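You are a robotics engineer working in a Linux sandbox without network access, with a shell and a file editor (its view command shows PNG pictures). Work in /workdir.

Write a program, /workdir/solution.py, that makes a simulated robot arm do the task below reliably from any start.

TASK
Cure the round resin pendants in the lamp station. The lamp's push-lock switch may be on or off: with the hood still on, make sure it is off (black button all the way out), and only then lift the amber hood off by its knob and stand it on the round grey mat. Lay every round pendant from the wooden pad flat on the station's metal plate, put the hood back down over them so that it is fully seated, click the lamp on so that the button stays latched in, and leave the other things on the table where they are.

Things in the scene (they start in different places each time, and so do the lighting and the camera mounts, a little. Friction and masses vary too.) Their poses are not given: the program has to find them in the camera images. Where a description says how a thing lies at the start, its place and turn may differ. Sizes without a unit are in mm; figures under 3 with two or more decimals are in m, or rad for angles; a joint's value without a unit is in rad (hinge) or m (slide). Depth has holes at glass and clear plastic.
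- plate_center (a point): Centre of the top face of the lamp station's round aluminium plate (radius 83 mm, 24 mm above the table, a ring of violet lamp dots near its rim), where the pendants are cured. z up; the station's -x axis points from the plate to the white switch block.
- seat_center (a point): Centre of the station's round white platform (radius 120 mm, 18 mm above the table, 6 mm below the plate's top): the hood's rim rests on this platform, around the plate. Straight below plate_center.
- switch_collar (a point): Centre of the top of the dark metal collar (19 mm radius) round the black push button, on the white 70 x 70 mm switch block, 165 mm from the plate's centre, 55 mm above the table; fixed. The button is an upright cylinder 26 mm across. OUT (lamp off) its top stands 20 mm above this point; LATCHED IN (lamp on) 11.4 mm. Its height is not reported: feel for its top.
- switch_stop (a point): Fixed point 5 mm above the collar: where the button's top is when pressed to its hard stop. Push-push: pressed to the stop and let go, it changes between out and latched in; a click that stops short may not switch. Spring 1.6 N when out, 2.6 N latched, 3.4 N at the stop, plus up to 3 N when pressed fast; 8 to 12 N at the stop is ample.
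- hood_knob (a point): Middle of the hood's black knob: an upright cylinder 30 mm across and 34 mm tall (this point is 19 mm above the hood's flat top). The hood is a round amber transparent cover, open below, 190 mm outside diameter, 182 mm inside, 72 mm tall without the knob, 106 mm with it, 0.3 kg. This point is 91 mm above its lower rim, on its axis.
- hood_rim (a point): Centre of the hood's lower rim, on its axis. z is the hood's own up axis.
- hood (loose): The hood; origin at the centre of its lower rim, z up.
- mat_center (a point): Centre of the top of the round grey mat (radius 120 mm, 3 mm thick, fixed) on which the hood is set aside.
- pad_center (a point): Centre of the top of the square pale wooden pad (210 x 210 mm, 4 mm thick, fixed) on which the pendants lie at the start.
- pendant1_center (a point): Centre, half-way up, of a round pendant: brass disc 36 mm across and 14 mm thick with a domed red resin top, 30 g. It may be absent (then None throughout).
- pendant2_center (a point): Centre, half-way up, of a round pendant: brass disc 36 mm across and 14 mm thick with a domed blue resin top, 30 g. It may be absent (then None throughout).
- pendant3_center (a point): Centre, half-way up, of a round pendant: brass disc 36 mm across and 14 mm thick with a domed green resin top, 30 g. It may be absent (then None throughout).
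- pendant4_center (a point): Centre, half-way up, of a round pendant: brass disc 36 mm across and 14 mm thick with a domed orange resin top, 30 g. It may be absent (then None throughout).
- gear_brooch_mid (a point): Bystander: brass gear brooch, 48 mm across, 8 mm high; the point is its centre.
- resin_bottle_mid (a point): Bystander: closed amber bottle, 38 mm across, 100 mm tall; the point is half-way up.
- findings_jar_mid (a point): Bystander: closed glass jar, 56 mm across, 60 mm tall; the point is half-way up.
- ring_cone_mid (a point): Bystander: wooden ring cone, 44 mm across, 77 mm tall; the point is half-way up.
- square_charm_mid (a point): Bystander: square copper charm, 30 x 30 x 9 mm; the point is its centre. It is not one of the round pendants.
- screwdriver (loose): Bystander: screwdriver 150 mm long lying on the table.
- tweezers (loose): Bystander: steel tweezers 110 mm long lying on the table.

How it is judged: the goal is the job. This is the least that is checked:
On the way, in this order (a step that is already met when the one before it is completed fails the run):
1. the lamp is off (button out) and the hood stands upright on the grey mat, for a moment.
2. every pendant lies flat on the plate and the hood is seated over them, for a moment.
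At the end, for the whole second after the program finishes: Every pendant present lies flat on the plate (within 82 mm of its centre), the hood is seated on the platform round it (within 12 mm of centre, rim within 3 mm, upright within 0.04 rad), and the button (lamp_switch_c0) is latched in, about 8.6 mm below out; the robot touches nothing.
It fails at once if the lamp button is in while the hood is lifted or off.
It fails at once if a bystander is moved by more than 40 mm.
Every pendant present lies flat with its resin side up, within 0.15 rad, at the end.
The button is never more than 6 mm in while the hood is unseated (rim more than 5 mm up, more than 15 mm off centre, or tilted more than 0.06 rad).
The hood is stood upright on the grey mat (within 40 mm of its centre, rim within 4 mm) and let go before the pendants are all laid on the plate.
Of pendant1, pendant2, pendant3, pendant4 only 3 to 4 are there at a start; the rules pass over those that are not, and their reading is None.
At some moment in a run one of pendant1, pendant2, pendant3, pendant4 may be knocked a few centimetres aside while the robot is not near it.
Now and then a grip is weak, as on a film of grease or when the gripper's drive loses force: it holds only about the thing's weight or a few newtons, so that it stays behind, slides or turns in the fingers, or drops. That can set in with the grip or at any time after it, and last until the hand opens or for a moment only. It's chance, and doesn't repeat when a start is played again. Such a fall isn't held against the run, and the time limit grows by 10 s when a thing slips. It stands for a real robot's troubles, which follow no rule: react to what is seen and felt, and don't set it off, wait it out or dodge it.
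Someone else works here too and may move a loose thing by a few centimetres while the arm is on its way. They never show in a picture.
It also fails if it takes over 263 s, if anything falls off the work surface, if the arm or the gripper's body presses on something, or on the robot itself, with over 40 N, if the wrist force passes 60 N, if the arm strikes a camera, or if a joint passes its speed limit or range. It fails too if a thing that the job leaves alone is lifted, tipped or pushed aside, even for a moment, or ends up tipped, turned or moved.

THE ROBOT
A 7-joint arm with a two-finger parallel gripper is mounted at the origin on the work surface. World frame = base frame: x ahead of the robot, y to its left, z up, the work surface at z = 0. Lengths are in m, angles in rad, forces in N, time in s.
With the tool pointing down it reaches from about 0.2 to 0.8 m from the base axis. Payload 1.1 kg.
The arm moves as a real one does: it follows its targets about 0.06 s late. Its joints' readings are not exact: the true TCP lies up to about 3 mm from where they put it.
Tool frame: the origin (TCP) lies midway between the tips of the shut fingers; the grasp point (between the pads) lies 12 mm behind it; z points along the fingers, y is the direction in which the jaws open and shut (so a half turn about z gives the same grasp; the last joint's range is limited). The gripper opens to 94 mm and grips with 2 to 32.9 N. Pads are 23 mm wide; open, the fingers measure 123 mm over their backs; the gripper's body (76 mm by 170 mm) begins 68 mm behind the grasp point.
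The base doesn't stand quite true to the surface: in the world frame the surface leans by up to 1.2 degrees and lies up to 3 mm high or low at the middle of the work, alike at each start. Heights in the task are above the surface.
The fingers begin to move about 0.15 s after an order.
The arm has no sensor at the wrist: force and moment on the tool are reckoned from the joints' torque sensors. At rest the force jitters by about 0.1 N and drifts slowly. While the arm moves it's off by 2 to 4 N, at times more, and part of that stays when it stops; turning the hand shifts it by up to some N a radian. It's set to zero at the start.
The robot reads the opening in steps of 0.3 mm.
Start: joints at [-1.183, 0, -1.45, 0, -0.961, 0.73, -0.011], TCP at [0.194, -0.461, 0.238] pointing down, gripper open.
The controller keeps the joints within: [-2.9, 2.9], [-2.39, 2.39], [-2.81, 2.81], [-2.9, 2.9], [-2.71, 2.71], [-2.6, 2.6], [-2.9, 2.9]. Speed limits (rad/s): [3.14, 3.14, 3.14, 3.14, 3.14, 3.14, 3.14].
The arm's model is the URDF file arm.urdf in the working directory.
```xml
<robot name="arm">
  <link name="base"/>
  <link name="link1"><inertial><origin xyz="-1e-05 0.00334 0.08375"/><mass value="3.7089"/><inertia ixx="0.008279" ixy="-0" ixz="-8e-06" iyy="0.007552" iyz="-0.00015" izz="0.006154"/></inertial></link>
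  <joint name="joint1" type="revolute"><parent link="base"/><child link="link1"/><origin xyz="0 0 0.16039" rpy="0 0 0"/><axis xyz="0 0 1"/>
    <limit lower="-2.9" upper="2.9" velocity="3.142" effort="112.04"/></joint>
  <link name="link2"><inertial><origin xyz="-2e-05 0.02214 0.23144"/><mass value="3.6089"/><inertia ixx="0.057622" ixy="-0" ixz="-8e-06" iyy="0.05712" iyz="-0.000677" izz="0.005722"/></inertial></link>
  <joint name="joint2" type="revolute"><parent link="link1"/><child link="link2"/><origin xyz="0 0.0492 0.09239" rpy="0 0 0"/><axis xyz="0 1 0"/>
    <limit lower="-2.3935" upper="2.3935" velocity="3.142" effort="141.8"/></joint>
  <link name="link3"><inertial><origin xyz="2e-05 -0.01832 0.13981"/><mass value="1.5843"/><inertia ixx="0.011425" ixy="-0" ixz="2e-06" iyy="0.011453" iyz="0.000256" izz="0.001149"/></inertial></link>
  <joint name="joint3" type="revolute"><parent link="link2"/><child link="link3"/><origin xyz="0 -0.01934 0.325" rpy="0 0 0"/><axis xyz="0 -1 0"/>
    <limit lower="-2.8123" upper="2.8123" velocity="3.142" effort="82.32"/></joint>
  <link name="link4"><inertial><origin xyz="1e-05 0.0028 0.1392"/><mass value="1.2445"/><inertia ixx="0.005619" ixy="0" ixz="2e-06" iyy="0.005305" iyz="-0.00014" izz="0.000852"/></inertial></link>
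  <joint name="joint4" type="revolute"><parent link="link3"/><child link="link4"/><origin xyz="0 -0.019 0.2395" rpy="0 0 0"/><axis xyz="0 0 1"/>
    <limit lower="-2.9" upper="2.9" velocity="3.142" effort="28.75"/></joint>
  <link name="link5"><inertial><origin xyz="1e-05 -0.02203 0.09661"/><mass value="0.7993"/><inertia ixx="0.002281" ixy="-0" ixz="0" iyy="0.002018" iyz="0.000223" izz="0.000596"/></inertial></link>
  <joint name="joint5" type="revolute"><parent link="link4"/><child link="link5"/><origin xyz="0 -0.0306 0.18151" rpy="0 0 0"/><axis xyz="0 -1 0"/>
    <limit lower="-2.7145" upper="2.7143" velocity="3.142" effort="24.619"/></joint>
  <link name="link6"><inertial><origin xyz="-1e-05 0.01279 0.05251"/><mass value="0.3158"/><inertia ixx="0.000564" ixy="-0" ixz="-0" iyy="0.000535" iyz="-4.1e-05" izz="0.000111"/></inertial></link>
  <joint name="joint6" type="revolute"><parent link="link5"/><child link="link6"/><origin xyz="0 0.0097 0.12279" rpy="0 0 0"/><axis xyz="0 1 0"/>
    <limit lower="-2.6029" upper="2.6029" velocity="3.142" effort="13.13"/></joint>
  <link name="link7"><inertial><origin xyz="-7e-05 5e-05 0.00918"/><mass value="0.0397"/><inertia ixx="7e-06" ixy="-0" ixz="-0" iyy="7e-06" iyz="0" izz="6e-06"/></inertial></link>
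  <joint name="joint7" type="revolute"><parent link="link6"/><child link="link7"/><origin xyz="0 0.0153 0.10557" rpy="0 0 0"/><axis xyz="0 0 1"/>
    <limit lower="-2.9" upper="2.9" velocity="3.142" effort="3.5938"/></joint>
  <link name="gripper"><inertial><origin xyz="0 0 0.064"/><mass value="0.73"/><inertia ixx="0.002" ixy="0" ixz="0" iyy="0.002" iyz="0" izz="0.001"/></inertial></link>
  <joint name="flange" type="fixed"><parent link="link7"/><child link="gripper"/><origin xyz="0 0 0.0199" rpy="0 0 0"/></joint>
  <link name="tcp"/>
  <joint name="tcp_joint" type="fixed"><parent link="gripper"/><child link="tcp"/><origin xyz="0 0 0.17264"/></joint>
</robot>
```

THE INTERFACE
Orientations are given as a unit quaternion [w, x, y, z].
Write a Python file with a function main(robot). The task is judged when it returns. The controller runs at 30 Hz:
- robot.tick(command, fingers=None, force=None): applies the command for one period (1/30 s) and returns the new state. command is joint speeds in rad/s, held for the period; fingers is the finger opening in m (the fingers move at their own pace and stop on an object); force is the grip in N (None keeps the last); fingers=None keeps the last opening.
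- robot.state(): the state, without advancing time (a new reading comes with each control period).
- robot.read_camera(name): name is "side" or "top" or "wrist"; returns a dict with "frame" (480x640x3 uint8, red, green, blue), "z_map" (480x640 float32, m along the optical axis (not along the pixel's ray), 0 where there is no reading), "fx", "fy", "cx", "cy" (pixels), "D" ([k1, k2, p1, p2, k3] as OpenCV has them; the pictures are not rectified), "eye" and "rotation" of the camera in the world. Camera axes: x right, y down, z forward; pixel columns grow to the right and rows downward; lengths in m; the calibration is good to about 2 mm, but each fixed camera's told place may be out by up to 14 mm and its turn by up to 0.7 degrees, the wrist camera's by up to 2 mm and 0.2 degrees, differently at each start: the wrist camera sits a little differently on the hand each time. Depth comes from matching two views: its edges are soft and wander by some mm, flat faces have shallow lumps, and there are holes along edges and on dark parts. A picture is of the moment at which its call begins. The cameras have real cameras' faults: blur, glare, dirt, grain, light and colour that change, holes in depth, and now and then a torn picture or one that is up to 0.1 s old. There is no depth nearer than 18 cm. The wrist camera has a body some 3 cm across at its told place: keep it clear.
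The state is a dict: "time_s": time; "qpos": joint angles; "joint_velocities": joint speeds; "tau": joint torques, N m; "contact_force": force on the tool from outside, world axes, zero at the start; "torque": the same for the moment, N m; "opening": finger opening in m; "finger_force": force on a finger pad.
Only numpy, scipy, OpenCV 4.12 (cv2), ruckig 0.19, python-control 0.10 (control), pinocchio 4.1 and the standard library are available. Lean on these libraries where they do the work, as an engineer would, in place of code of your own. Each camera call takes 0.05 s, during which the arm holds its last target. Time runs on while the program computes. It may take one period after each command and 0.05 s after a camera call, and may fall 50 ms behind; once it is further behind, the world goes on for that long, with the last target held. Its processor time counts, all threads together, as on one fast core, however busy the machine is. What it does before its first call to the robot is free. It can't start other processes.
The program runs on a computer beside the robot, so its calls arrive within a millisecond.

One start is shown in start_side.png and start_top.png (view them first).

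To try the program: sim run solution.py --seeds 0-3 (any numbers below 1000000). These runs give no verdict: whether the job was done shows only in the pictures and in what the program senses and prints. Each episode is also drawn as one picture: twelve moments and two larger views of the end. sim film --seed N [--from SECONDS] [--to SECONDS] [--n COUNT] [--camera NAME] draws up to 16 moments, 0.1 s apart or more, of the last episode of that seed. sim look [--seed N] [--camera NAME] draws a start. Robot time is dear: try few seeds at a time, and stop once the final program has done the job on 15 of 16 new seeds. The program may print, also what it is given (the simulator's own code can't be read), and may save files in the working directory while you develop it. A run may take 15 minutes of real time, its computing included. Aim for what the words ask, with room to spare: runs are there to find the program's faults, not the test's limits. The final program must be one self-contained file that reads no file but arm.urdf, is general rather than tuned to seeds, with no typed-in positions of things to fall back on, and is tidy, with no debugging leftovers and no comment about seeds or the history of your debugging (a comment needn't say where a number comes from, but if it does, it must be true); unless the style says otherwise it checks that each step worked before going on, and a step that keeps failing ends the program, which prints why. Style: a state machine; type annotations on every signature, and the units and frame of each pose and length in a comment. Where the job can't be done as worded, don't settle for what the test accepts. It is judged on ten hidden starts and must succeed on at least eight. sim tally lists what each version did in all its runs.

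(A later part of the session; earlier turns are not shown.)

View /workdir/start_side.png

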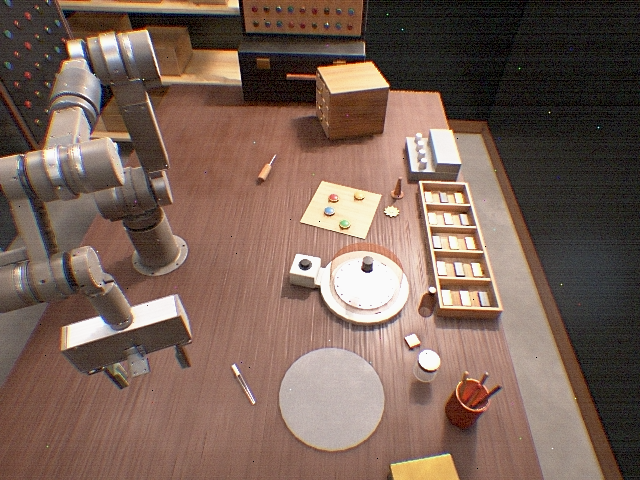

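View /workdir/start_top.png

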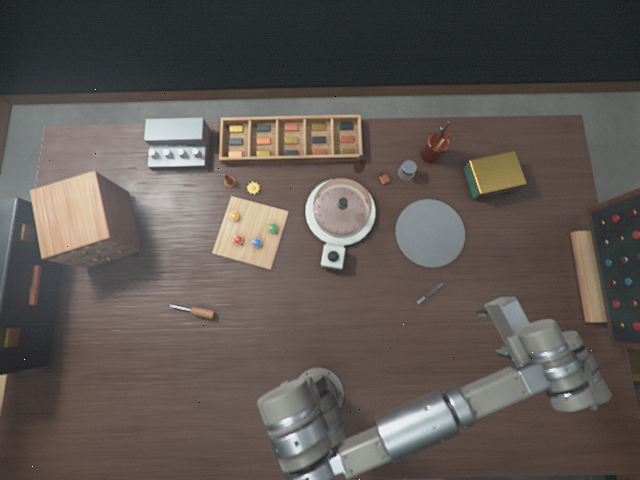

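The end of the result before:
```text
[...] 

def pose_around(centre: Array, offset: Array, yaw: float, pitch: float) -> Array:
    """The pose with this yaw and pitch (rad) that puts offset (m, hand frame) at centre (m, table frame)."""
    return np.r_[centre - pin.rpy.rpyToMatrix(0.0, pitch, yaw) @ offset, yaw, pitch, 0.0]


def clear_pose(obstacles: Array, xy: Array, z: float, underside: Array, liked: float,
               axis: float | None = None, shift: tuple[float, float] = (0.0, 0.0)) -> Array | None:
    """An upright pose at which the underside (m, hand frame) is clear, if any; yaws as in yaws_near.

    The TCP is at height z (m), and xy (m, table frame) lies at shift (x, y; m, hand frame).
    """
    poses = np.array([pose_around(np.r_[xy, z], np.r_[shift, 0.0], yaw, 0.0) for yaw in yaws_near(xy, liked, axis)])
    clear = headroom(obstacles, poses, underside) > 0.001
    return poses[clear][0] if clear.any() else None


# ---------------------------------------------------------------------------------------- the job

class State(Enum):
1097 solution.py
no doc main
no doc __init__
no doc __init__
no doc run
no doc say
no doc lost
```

```bash
cd /workdir; md5sum solution.py; sim run solution.py --seeds 2004-2009 | tee dev/b1.txt | grep -vE "station \[|to go|button top|mat's centre"
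```

```text
128226fa22875bbfebdf3f0cb5b05024  solution.py
seed 2004: ran (108.02 s, 0.69 s of it while the program computed)
  peaks (forces smoothed over 0.04 s; joint_speed as a share of its limit): {'wrist_N': 11.47, 'joint_speed': 0.52}; upsets: ['pendant1 knocked at 37.8 s']
  printed:
    [ 37.1 s] 4 pendants seen on the pad, 4 in the survey
    [ 95.1 s] the hood is 1.1 mm from the seat's centre and 0.1 mm above it
    [106.6 s] the hood is 1.8 mm from the seat's centre and 0.1 mm above it
    [106.6 s] DONE: 4 pendants on the plate, hood seated, lamp on
seed 2005: ran (98.23 s, 0.3 s of it while the program computed)
  peaks (forces smoothed over 0.04 s; joint_speed as a share of its limit): {'wrist_N': 9.99, 'joint_speed': 0.52}; upsets: ['pendant1 knocked at 24.8 s']
  printed:
    [ 36.5 s] 3 pendants seen on the pad, 3 in the survey
    [ 85.2 s] the hood is 2.6 mm from the seat's centre and -0.1 mm above it
    [ 96.8 s] the hood is 2.8 mm from the seat's centre and -0.1 mm above it
    [ 96.8 s] DONE: 3 pendants on the plate, hood seated, lamp on
seed 2006: ran (108.23 s, 0.52 s of it while the program computed)
  peaks (forces smoothed over 0.04 s; joint_speed as a share of its limit): {'wrist_N': 9.24, 'joint_speed': 0.52}; upsets: ['pendant2 knocked at 55.6 s']
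  printed:
    [ 32.0 s] 4 pendants seen on the pad, 4 in the survey
    [ 95.3 s] the hood is 2.1 mm from the seat's centre and 0.0 mm above it
    [106.8 s] the hood is 2.8 mm from the seat's centre and 0.0 mm above it
    [106.8 s] DONE: 4 pendants on the plate, hood seated, lamp on
seed 2007: ran (110.17 s, 0.57 s of it while the program computed)
  peaks (forces smoothed over 0.04 s; joint_speed as a share of its limit): {'wrist_N': 10.03, 'joint_speed': 0.52}; upsets: ['pendant2 knocked at 33.4 s']
  printed:
    [ 36.8 s] 4 pendants seen on the pad, 4 in the survey
    [ 97.1 s] the hood is 3.5 mm from the seat's centre and -0.1 mm above it
    [108.7 s] the hood is 3.3 mm from the seat's centre and -0.1 mm above it
    [108.7 s] DONE: 4 pendants on the plate, hood seated, lamp on
seed 2008: ran (105.02 s, 0.63 s of it while the program computed)
  peaks (forces smoothed over 0.04 s; joint_speed as a share of its limit): {'wrist_N': 9.07, 'joint_speed': 0.52}; upsets: ['pendant1 knocked at 10.0 s']
  printed:
    [ 30.4 s] 4 pendants seen on the pad, 4 in the survey
    [ 91.9 s] the hood is 1.7 mm from the seat's centre and -0.1 mm above it
    [103.6 s] the hood is 2.2 mm from the seat's centre and -0.1 mm above it
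    [103.6 s] DONE: 4 pendants on the plate, hood seated, lamp on
seed 2009: ran (96.46 s, 0.56 s of it while the program computed)
  peaks (forces smoothed over 0.04 s; joint_speed as a share of its limit): {'wrist_N': 10.28, 'joint_speed': 0.52}; upsets: ['pendant2 knocked at 44.9 s']
  printed:
    [ 36.5 s] 3 pendants seen on the pad, 3 in the survey
    [ 83.5 s] the hood is 2.9 mm from the seat's centre and 0.1 mm above it
    [ 95.0 s] the hood is 3.3 mm from the seat's centre and 0.2 mm above it
    [ 95.0 s] DONE: 3 pendants on the plate, hood seated, lamp on
seed 2004 drawn, picture: /workdir/pics/film_32_2004.png
seed 2005 drawn, picture: /workdir/pics/film_32_2005.png
seed 2006 drawn, picture: /workdir/pics/film_32_2006.png
seed 2007 drawn, picture: /workdir/pics/film_32_2007.png
seed 2008 drawn, picture: /workdir/pics/film_32_2008.png
seed 2009 drawn, picture: /workdir/pics/film_32_2009.png
6 run
```

```bash
cd /workdir; sim run solution.py --seeds 2010-2015 | tee dev/b2.txt | grep -vE "station \[|button top|mat's centre"; grep -h "to go" dev/b1.txt | cut -c14- | tr '\n' ';'
```

```text
seed 2010: ran (103.7 s, 0.45 s of it while the program computed)
  peaks (forces smoothed over 0.04 s; joint_speed as a share of its limit): {'wrist_N': 8.73, 'joint_speed': 0.52}; upsets: ['pendant1 knocked at 25.7 s']
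  printed:
    [ 31.4 s] 4 pendants seen on the pad, 4 in the survey
    [ 33.5 s] 0 laid, 4 to go
    [ 44.5 s] 1 laid, 3 to go
    [ 55.5 s] 2 laid, 2 to go
    [ 66.6 s] 3 laid, 1 to go
    [ 77.6 s] 4 laid, 0 to go
    [ 90.8 s] the hood is 1.9 mm from the seat's centre and -0.1 mm above it
    [102.2 s] the hood is 2.5 mm from the seat's centre and -0.1 mm above it
    [102.2 s] DONE: 4 pendants on the plate, hood seated, lamp on
seed 2011: ran (106.85 s, 0.55 s of it while the program computed)
  peaks (forces smoothed over 0.04 s; joint_speed as a share of its limit): {'wrist_N': 11.55, 'joint_speed': 0.52}; upsets: ['pendant4 knocked at 49.3 s']
  printed:
    [ 37.3 s] 3 pendants seen on the pad, 3 in the survey
    [ 39.3 s] 0 laid, 3 to go
    [ 49.9 s] 0 laid, 3 to go
    [ 58.0 s] 1 laid, 2 to go
    [ 69.1 s] 2 laid, 1 to go
    [ 80.0 s] 3 laid, 0 to go
    [ 93.8 s] the hood is 2.5 mm from the seat's centre and -0.3 mm above it
    [105.4 s] the hood is 3.2 mm from the seat's centre and -0.3 mm above it
    [105.4 s] DONE: 3 pendants on the plate, hood seated, lamp on
seed 2012: ran (111.87 s, 0.53 s of it while the program computed)
  peaks (forces smoothed over 0.04 s; joint_speed as a share of its limit): {'wrist_N': 9.76, 'joint_speed': 0.52}; upsets: ['pendant3 knocked at 54.4 s']
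  printed:
    [ 31.6 s] 4 pendants seen on the pad, 4 in the survey
    [ 33.6 s] 0 laid, 4 to go
    [ 44.3 s] 1 laid, 3 to go
    [ 54.9 s] 1 laid, 3 to go
    [ 63.4 s] 2 laid, 2 to go
    [ 74.5 s] 3 laid, 1 to go
    [ 85.6 s] 4 laid, 0 to go
    [ 98.8 s] the hood is 2.0 mm from the seat's centre and 0.1 mm above it
    [110.4 s] the hood is 2.3 mm from the seat's centre and 0.1 mm above it
    [110.4 s] DONE: 4 pendants on the plate, hood seated, lamp on
seed 2013: ran (114.78 s, 0.45 s of it while the program computed)
  peaks (forces smoothed over 0.04 s; joint_speed as a share of its limit): {'wrist_N': 8.8, 'joint_speed': 0.52}; upsets: ['pendant4 knocked at 36.9 s']
  printed:
    [ 36.6 s] 4 pendants seen on the pad, 4 in the survey
    [ 39.1 s] 0 laid, 4 to go
    [ 51.1 s] 1 laid, 3 to go
    [ 63.0 s] 2 laid, 2 to go
    [ 75.5 s] 3 laid, 1 to go
    [ 89.2 s] 4 laid, 0 to go
    [101.8 s] the hood is 2.0 mm from the seat's centre and 0.2 mm above it
    [113.3 s] the hood is 2.8 mm from the seat's centre and 0.2 mm above it
    [113.3 s] DONE: 4 pendants on the plate, hood seated, lamp on
seed 2014: ran (111.47 s, 0.38 s of it while the program computed)
  peaks (forces smoothed over 0.04 s; joint_speed as a share of its limit): {'wrist_N': 10.59, 'joint_speed': 0.52}; upsets: ['pendant3 knocked at 46.5 s']
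  printed:
    [ 37.5 s] 4 pendants seen on the pad, 4 in the survey
    [ 39.7 s] 0 laid, 4 to go
    [ 50.8 s] 1 laid, 3 to go
    [ 61.9 s] 2 laid, 2 to go
    [ 72.9 s] 3 laid, 1 to go
    [ 83.9 s] 4 laid, 0 to go
    [ 98.4 s] the hood is 1.8 mm from the seat's centre and -0.0 mm above it
    [110.0 s] the hood is 2.5 mm from the seat's centre and -0.0 mm above it
    [110.0 s] DONE: 4 pendants on the plate, hood seated, lamp on
seed 2015: ran (104.47 s, 0.45 s of it while the program computed)
  peaks (forces smoothed over 0.04 s; joint_speed as a share of its limit): {'wrist_N': 11.06, 'joint_speed': 0.52}
  printed:
    [ 32.9 s] 4 pendants seen on the pad, 4 in the survey
    [ 34.9 s] 0 laid, 4 to go
    [ 45.3 s] 1 laid, 3 to go
    [ 55.6 s] 2 laid, 2 to go
    [ 66.2 s] 3 laid, 1 to go
    [ 76.9 s] 4 laid, 0 to go
    [ 91.5 s] the hood is 2.9 mm from the seat's centre and 0.1 mm above it
    [103.0 s] the hood is 3.1 mm from the seat's centre and 0.1 mm above it
    [103.0 s] DONE: 4 pendants on the plate, hood seated, lamp on
seed 2010 drawn, picture: /workdir/pics/film_38_2010.png
seed 2011 drawn, picture: /workdir/pics/film_38_2011.png
seed 2012 drawn, picture: /workdir/pics/film_38_2012.png
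seed 2013 drawn, picture: /workdir/pics/film_38_2013.png
seed 2014 drawn, picture: /workdir/pics/film_38_2014.png
seed 2015 drawn, picture: /workdir/pics/film_38_2015.png
6 run
 0 laid, 4 to go; 1 laid, 3 to go; 2 laid, 2 to go; 3 laid, 1 to go; 4 laid, 0 to go; 0 laid, 3 to go; 1 laid, 2 to go; 2 laid, 1 to go; 3 laid, 0 to go; 0 laid, 4 to go; 1 laid, 3 to go; 2 laid, 2 to go; 3 laid, 1 to go; 4 laid, 0 to go; 0 laid, 4 to go; 1 laid, 3 to go; 2 laid, 2 to go; 3 laid, 1 to go; 4 laid, 0 to go; 0 laid, 4 to go; 1 laid, 3 to go; 2 laid, 2 to go; 3 laid, 1 to go; 4 laid, 0 to go; 0 laid, 3 to go; 1 laid, 2 to go; 2 laid, 1 to go; 3 laid, 0 to go;
```

```bash
cd /workdir; python3 - <<'E'
import cv2,glob,numpy as np
for b in (0,1):
    t=[]
    for s in range(2000+8*b,2008+8*b):
        im=cv2.imread(glob.glob(f'pics/film_*_{s}.png')[0]); first=cv2.resize(im[:225,:300],(400,300)); last=cv2.resize(im[450:675,900:],(400,300))
        t.append(cv2.putText(np.hstack([first[:,140:340],last[:,140:340],cv2.resize(im[675:,:600],(400,300))]),str(s),(5,290),0,.8,(0,255,0),2))
    cv2.imwrite(f'dev/m{b}.png',np.vstack([np.hstack(t[k:k+2]) for k in range(0,8,2)]))
E
sim tally solution.py | tail -30; md5sum solution.py
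```

View /workdir/dev/m0.png

View /workdir/dev/m1.png

```text
versions 1-3: 4 runs
version 4, dev/recorded.py: 3 runs, on seeds 1-3; peak wrist force 11 N, highest fall 0 mm, largest shift of a thing to be left alone 0 mm
version 5, dev/recorded.py: 3 runs, on seeds 5,12,16; peak wrist force 10 N, highest fall 0 mm, largest shift of a thing to be left alone 0 mm
version 6, dev/injected.py: 1 runs, on seeds 4; peak wrist force 10 N, highest fall 22 mm, largest shift of a thing to be left alone 0 mm
version 7, dev/injected.py: 1 runs, on seeds 6; peak wrist force 7 N, highest fall 9 mm, largest shift of a thing to be left alone 0 mm
version 8, dev/injected.py: 1 runs, on seeds 6; peak wrist force 8 N, highest fall 8 mm, largest shift of a thing to be left alone 0 mm
version 9, dev/injected.py: 1 runs, on seeds 6; peak wrist force 9 N, highest fall 8 mm, largest shift of a thing to be left alone 0 mm
version 10, dev/injected.py: 1 runs, on seeds 7; peak wrist force 12 N, highest fall 1 mm, largest shift of a thing to be left alone 0 mm
version 11, solution.py: 4 runs, on seeds 1000-1003; peak wrist force 10 N, highest fall 2 mm, largest shift of a thing to be left alone 0 mm
version 12, dev/recorded.py: 1 runs, on seeds 1000; peak wrist force 12 N, highest fall 0 mm, largest shift of a thing to be left alone 0 mm
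version 13, dev/injected.py: 1 runs, on seeds 1000; peak wrist force 11 N, highest fall 0 mm, largest shift of a thing to be left alone 0 mm
version 14, dev/injected.py: 1 runs, on seeds 1000; peak wrist force 11 N, highest fall 9 mm, largest shift of a thing to be left alone 0 mm
version 15, solution.py as it stands: 16 runs, on seeds 2000-2015; peak wrist force 12 N, highest fall 0 mm, largest shift of a thing to be left alone 0 mm
128226fa22875bbfebdf3f0cb5b05024  solution.py
```

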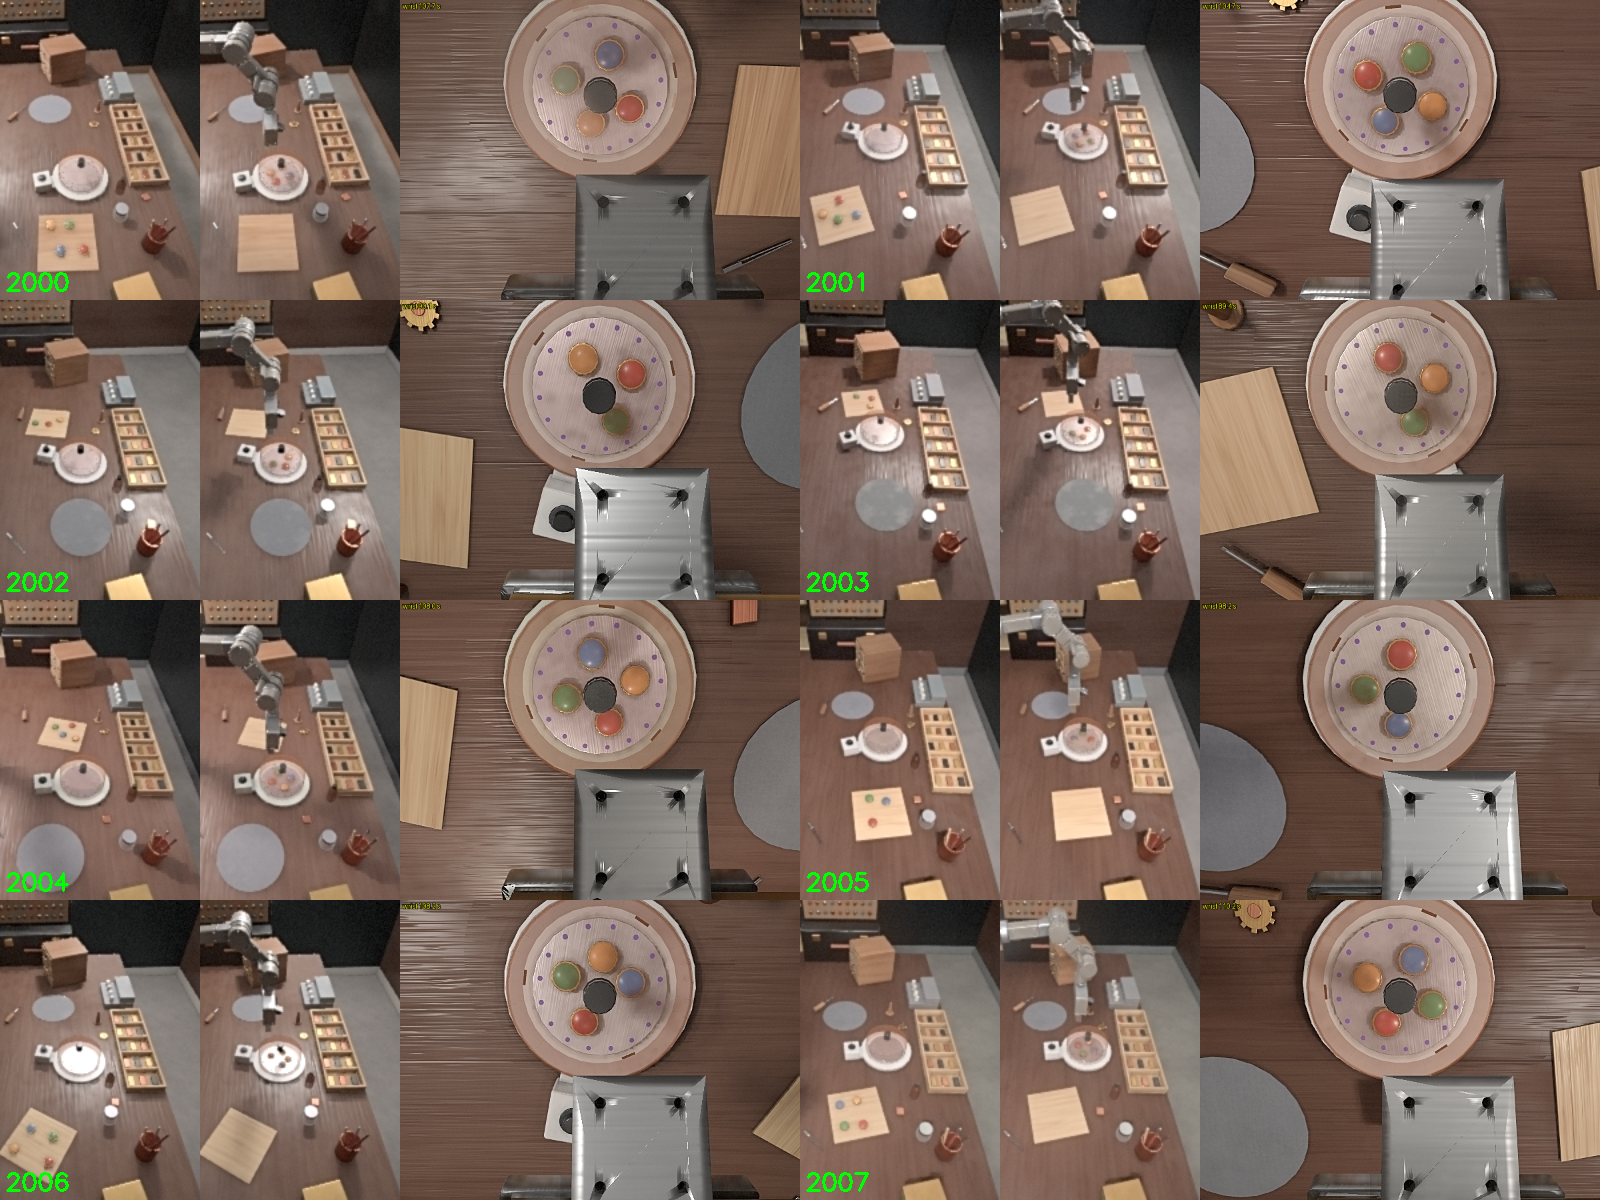

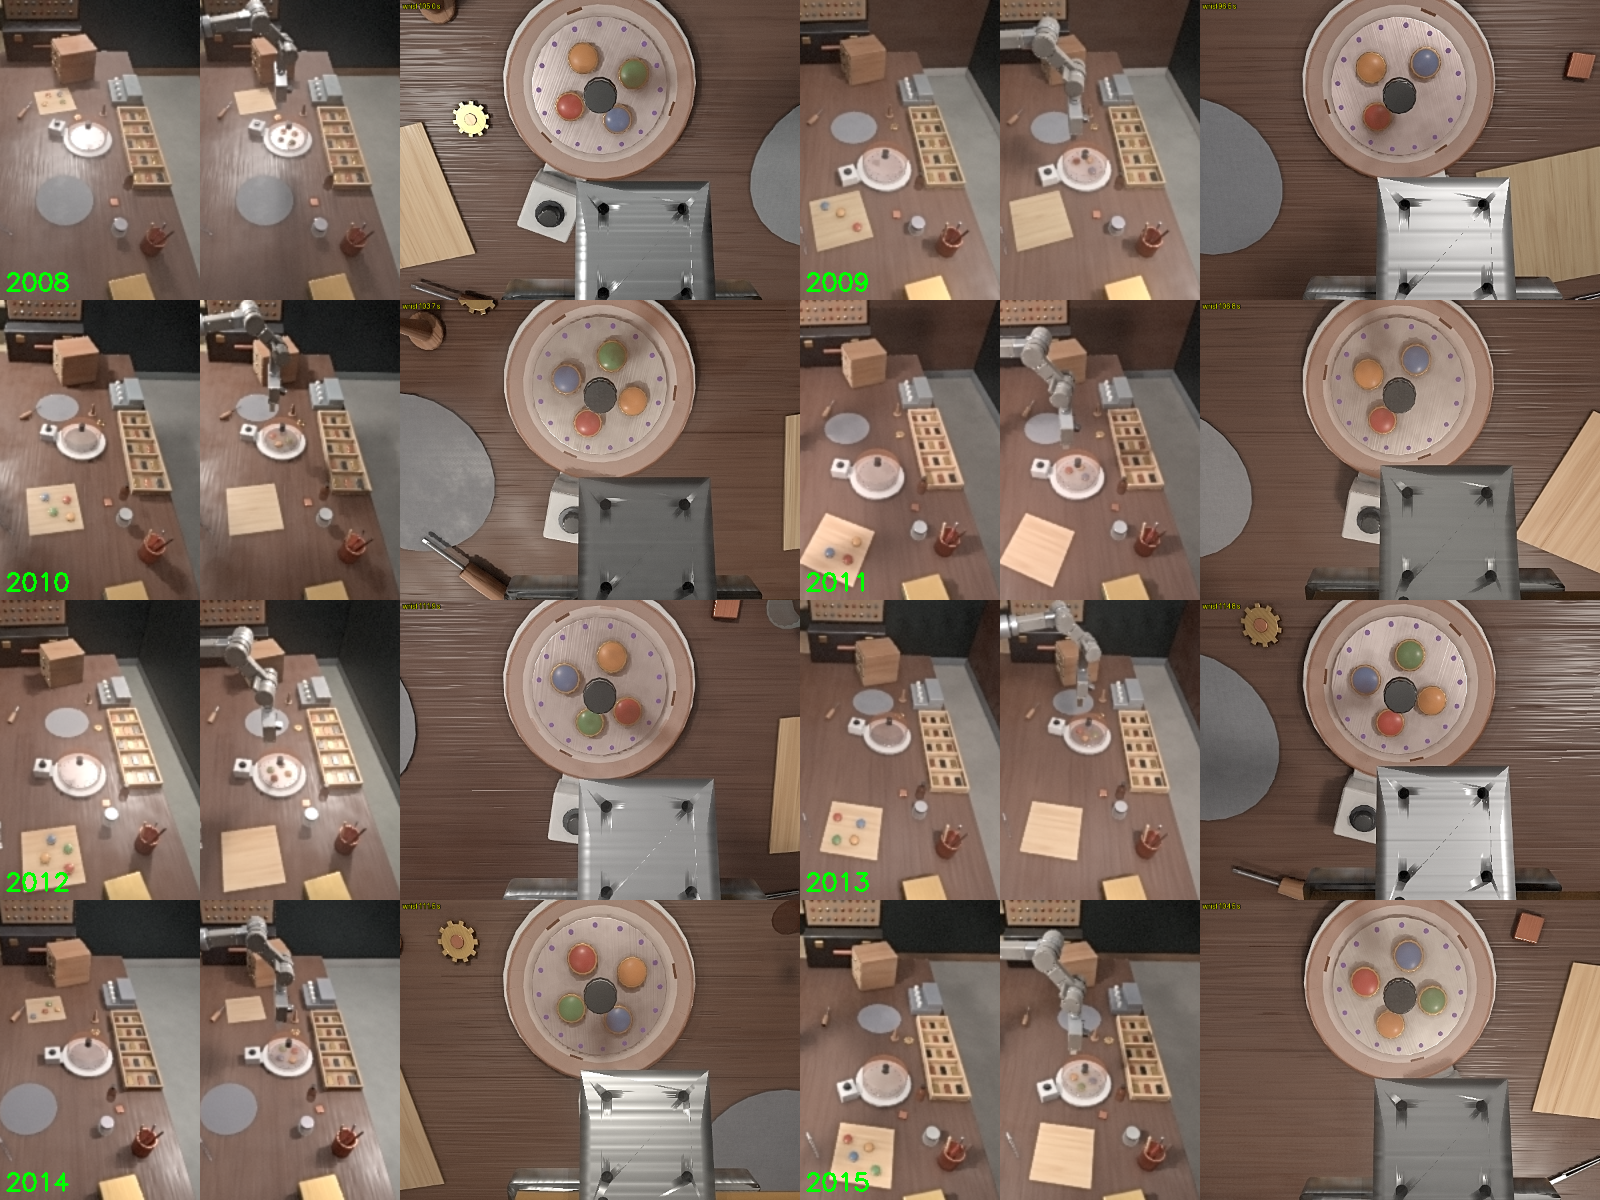

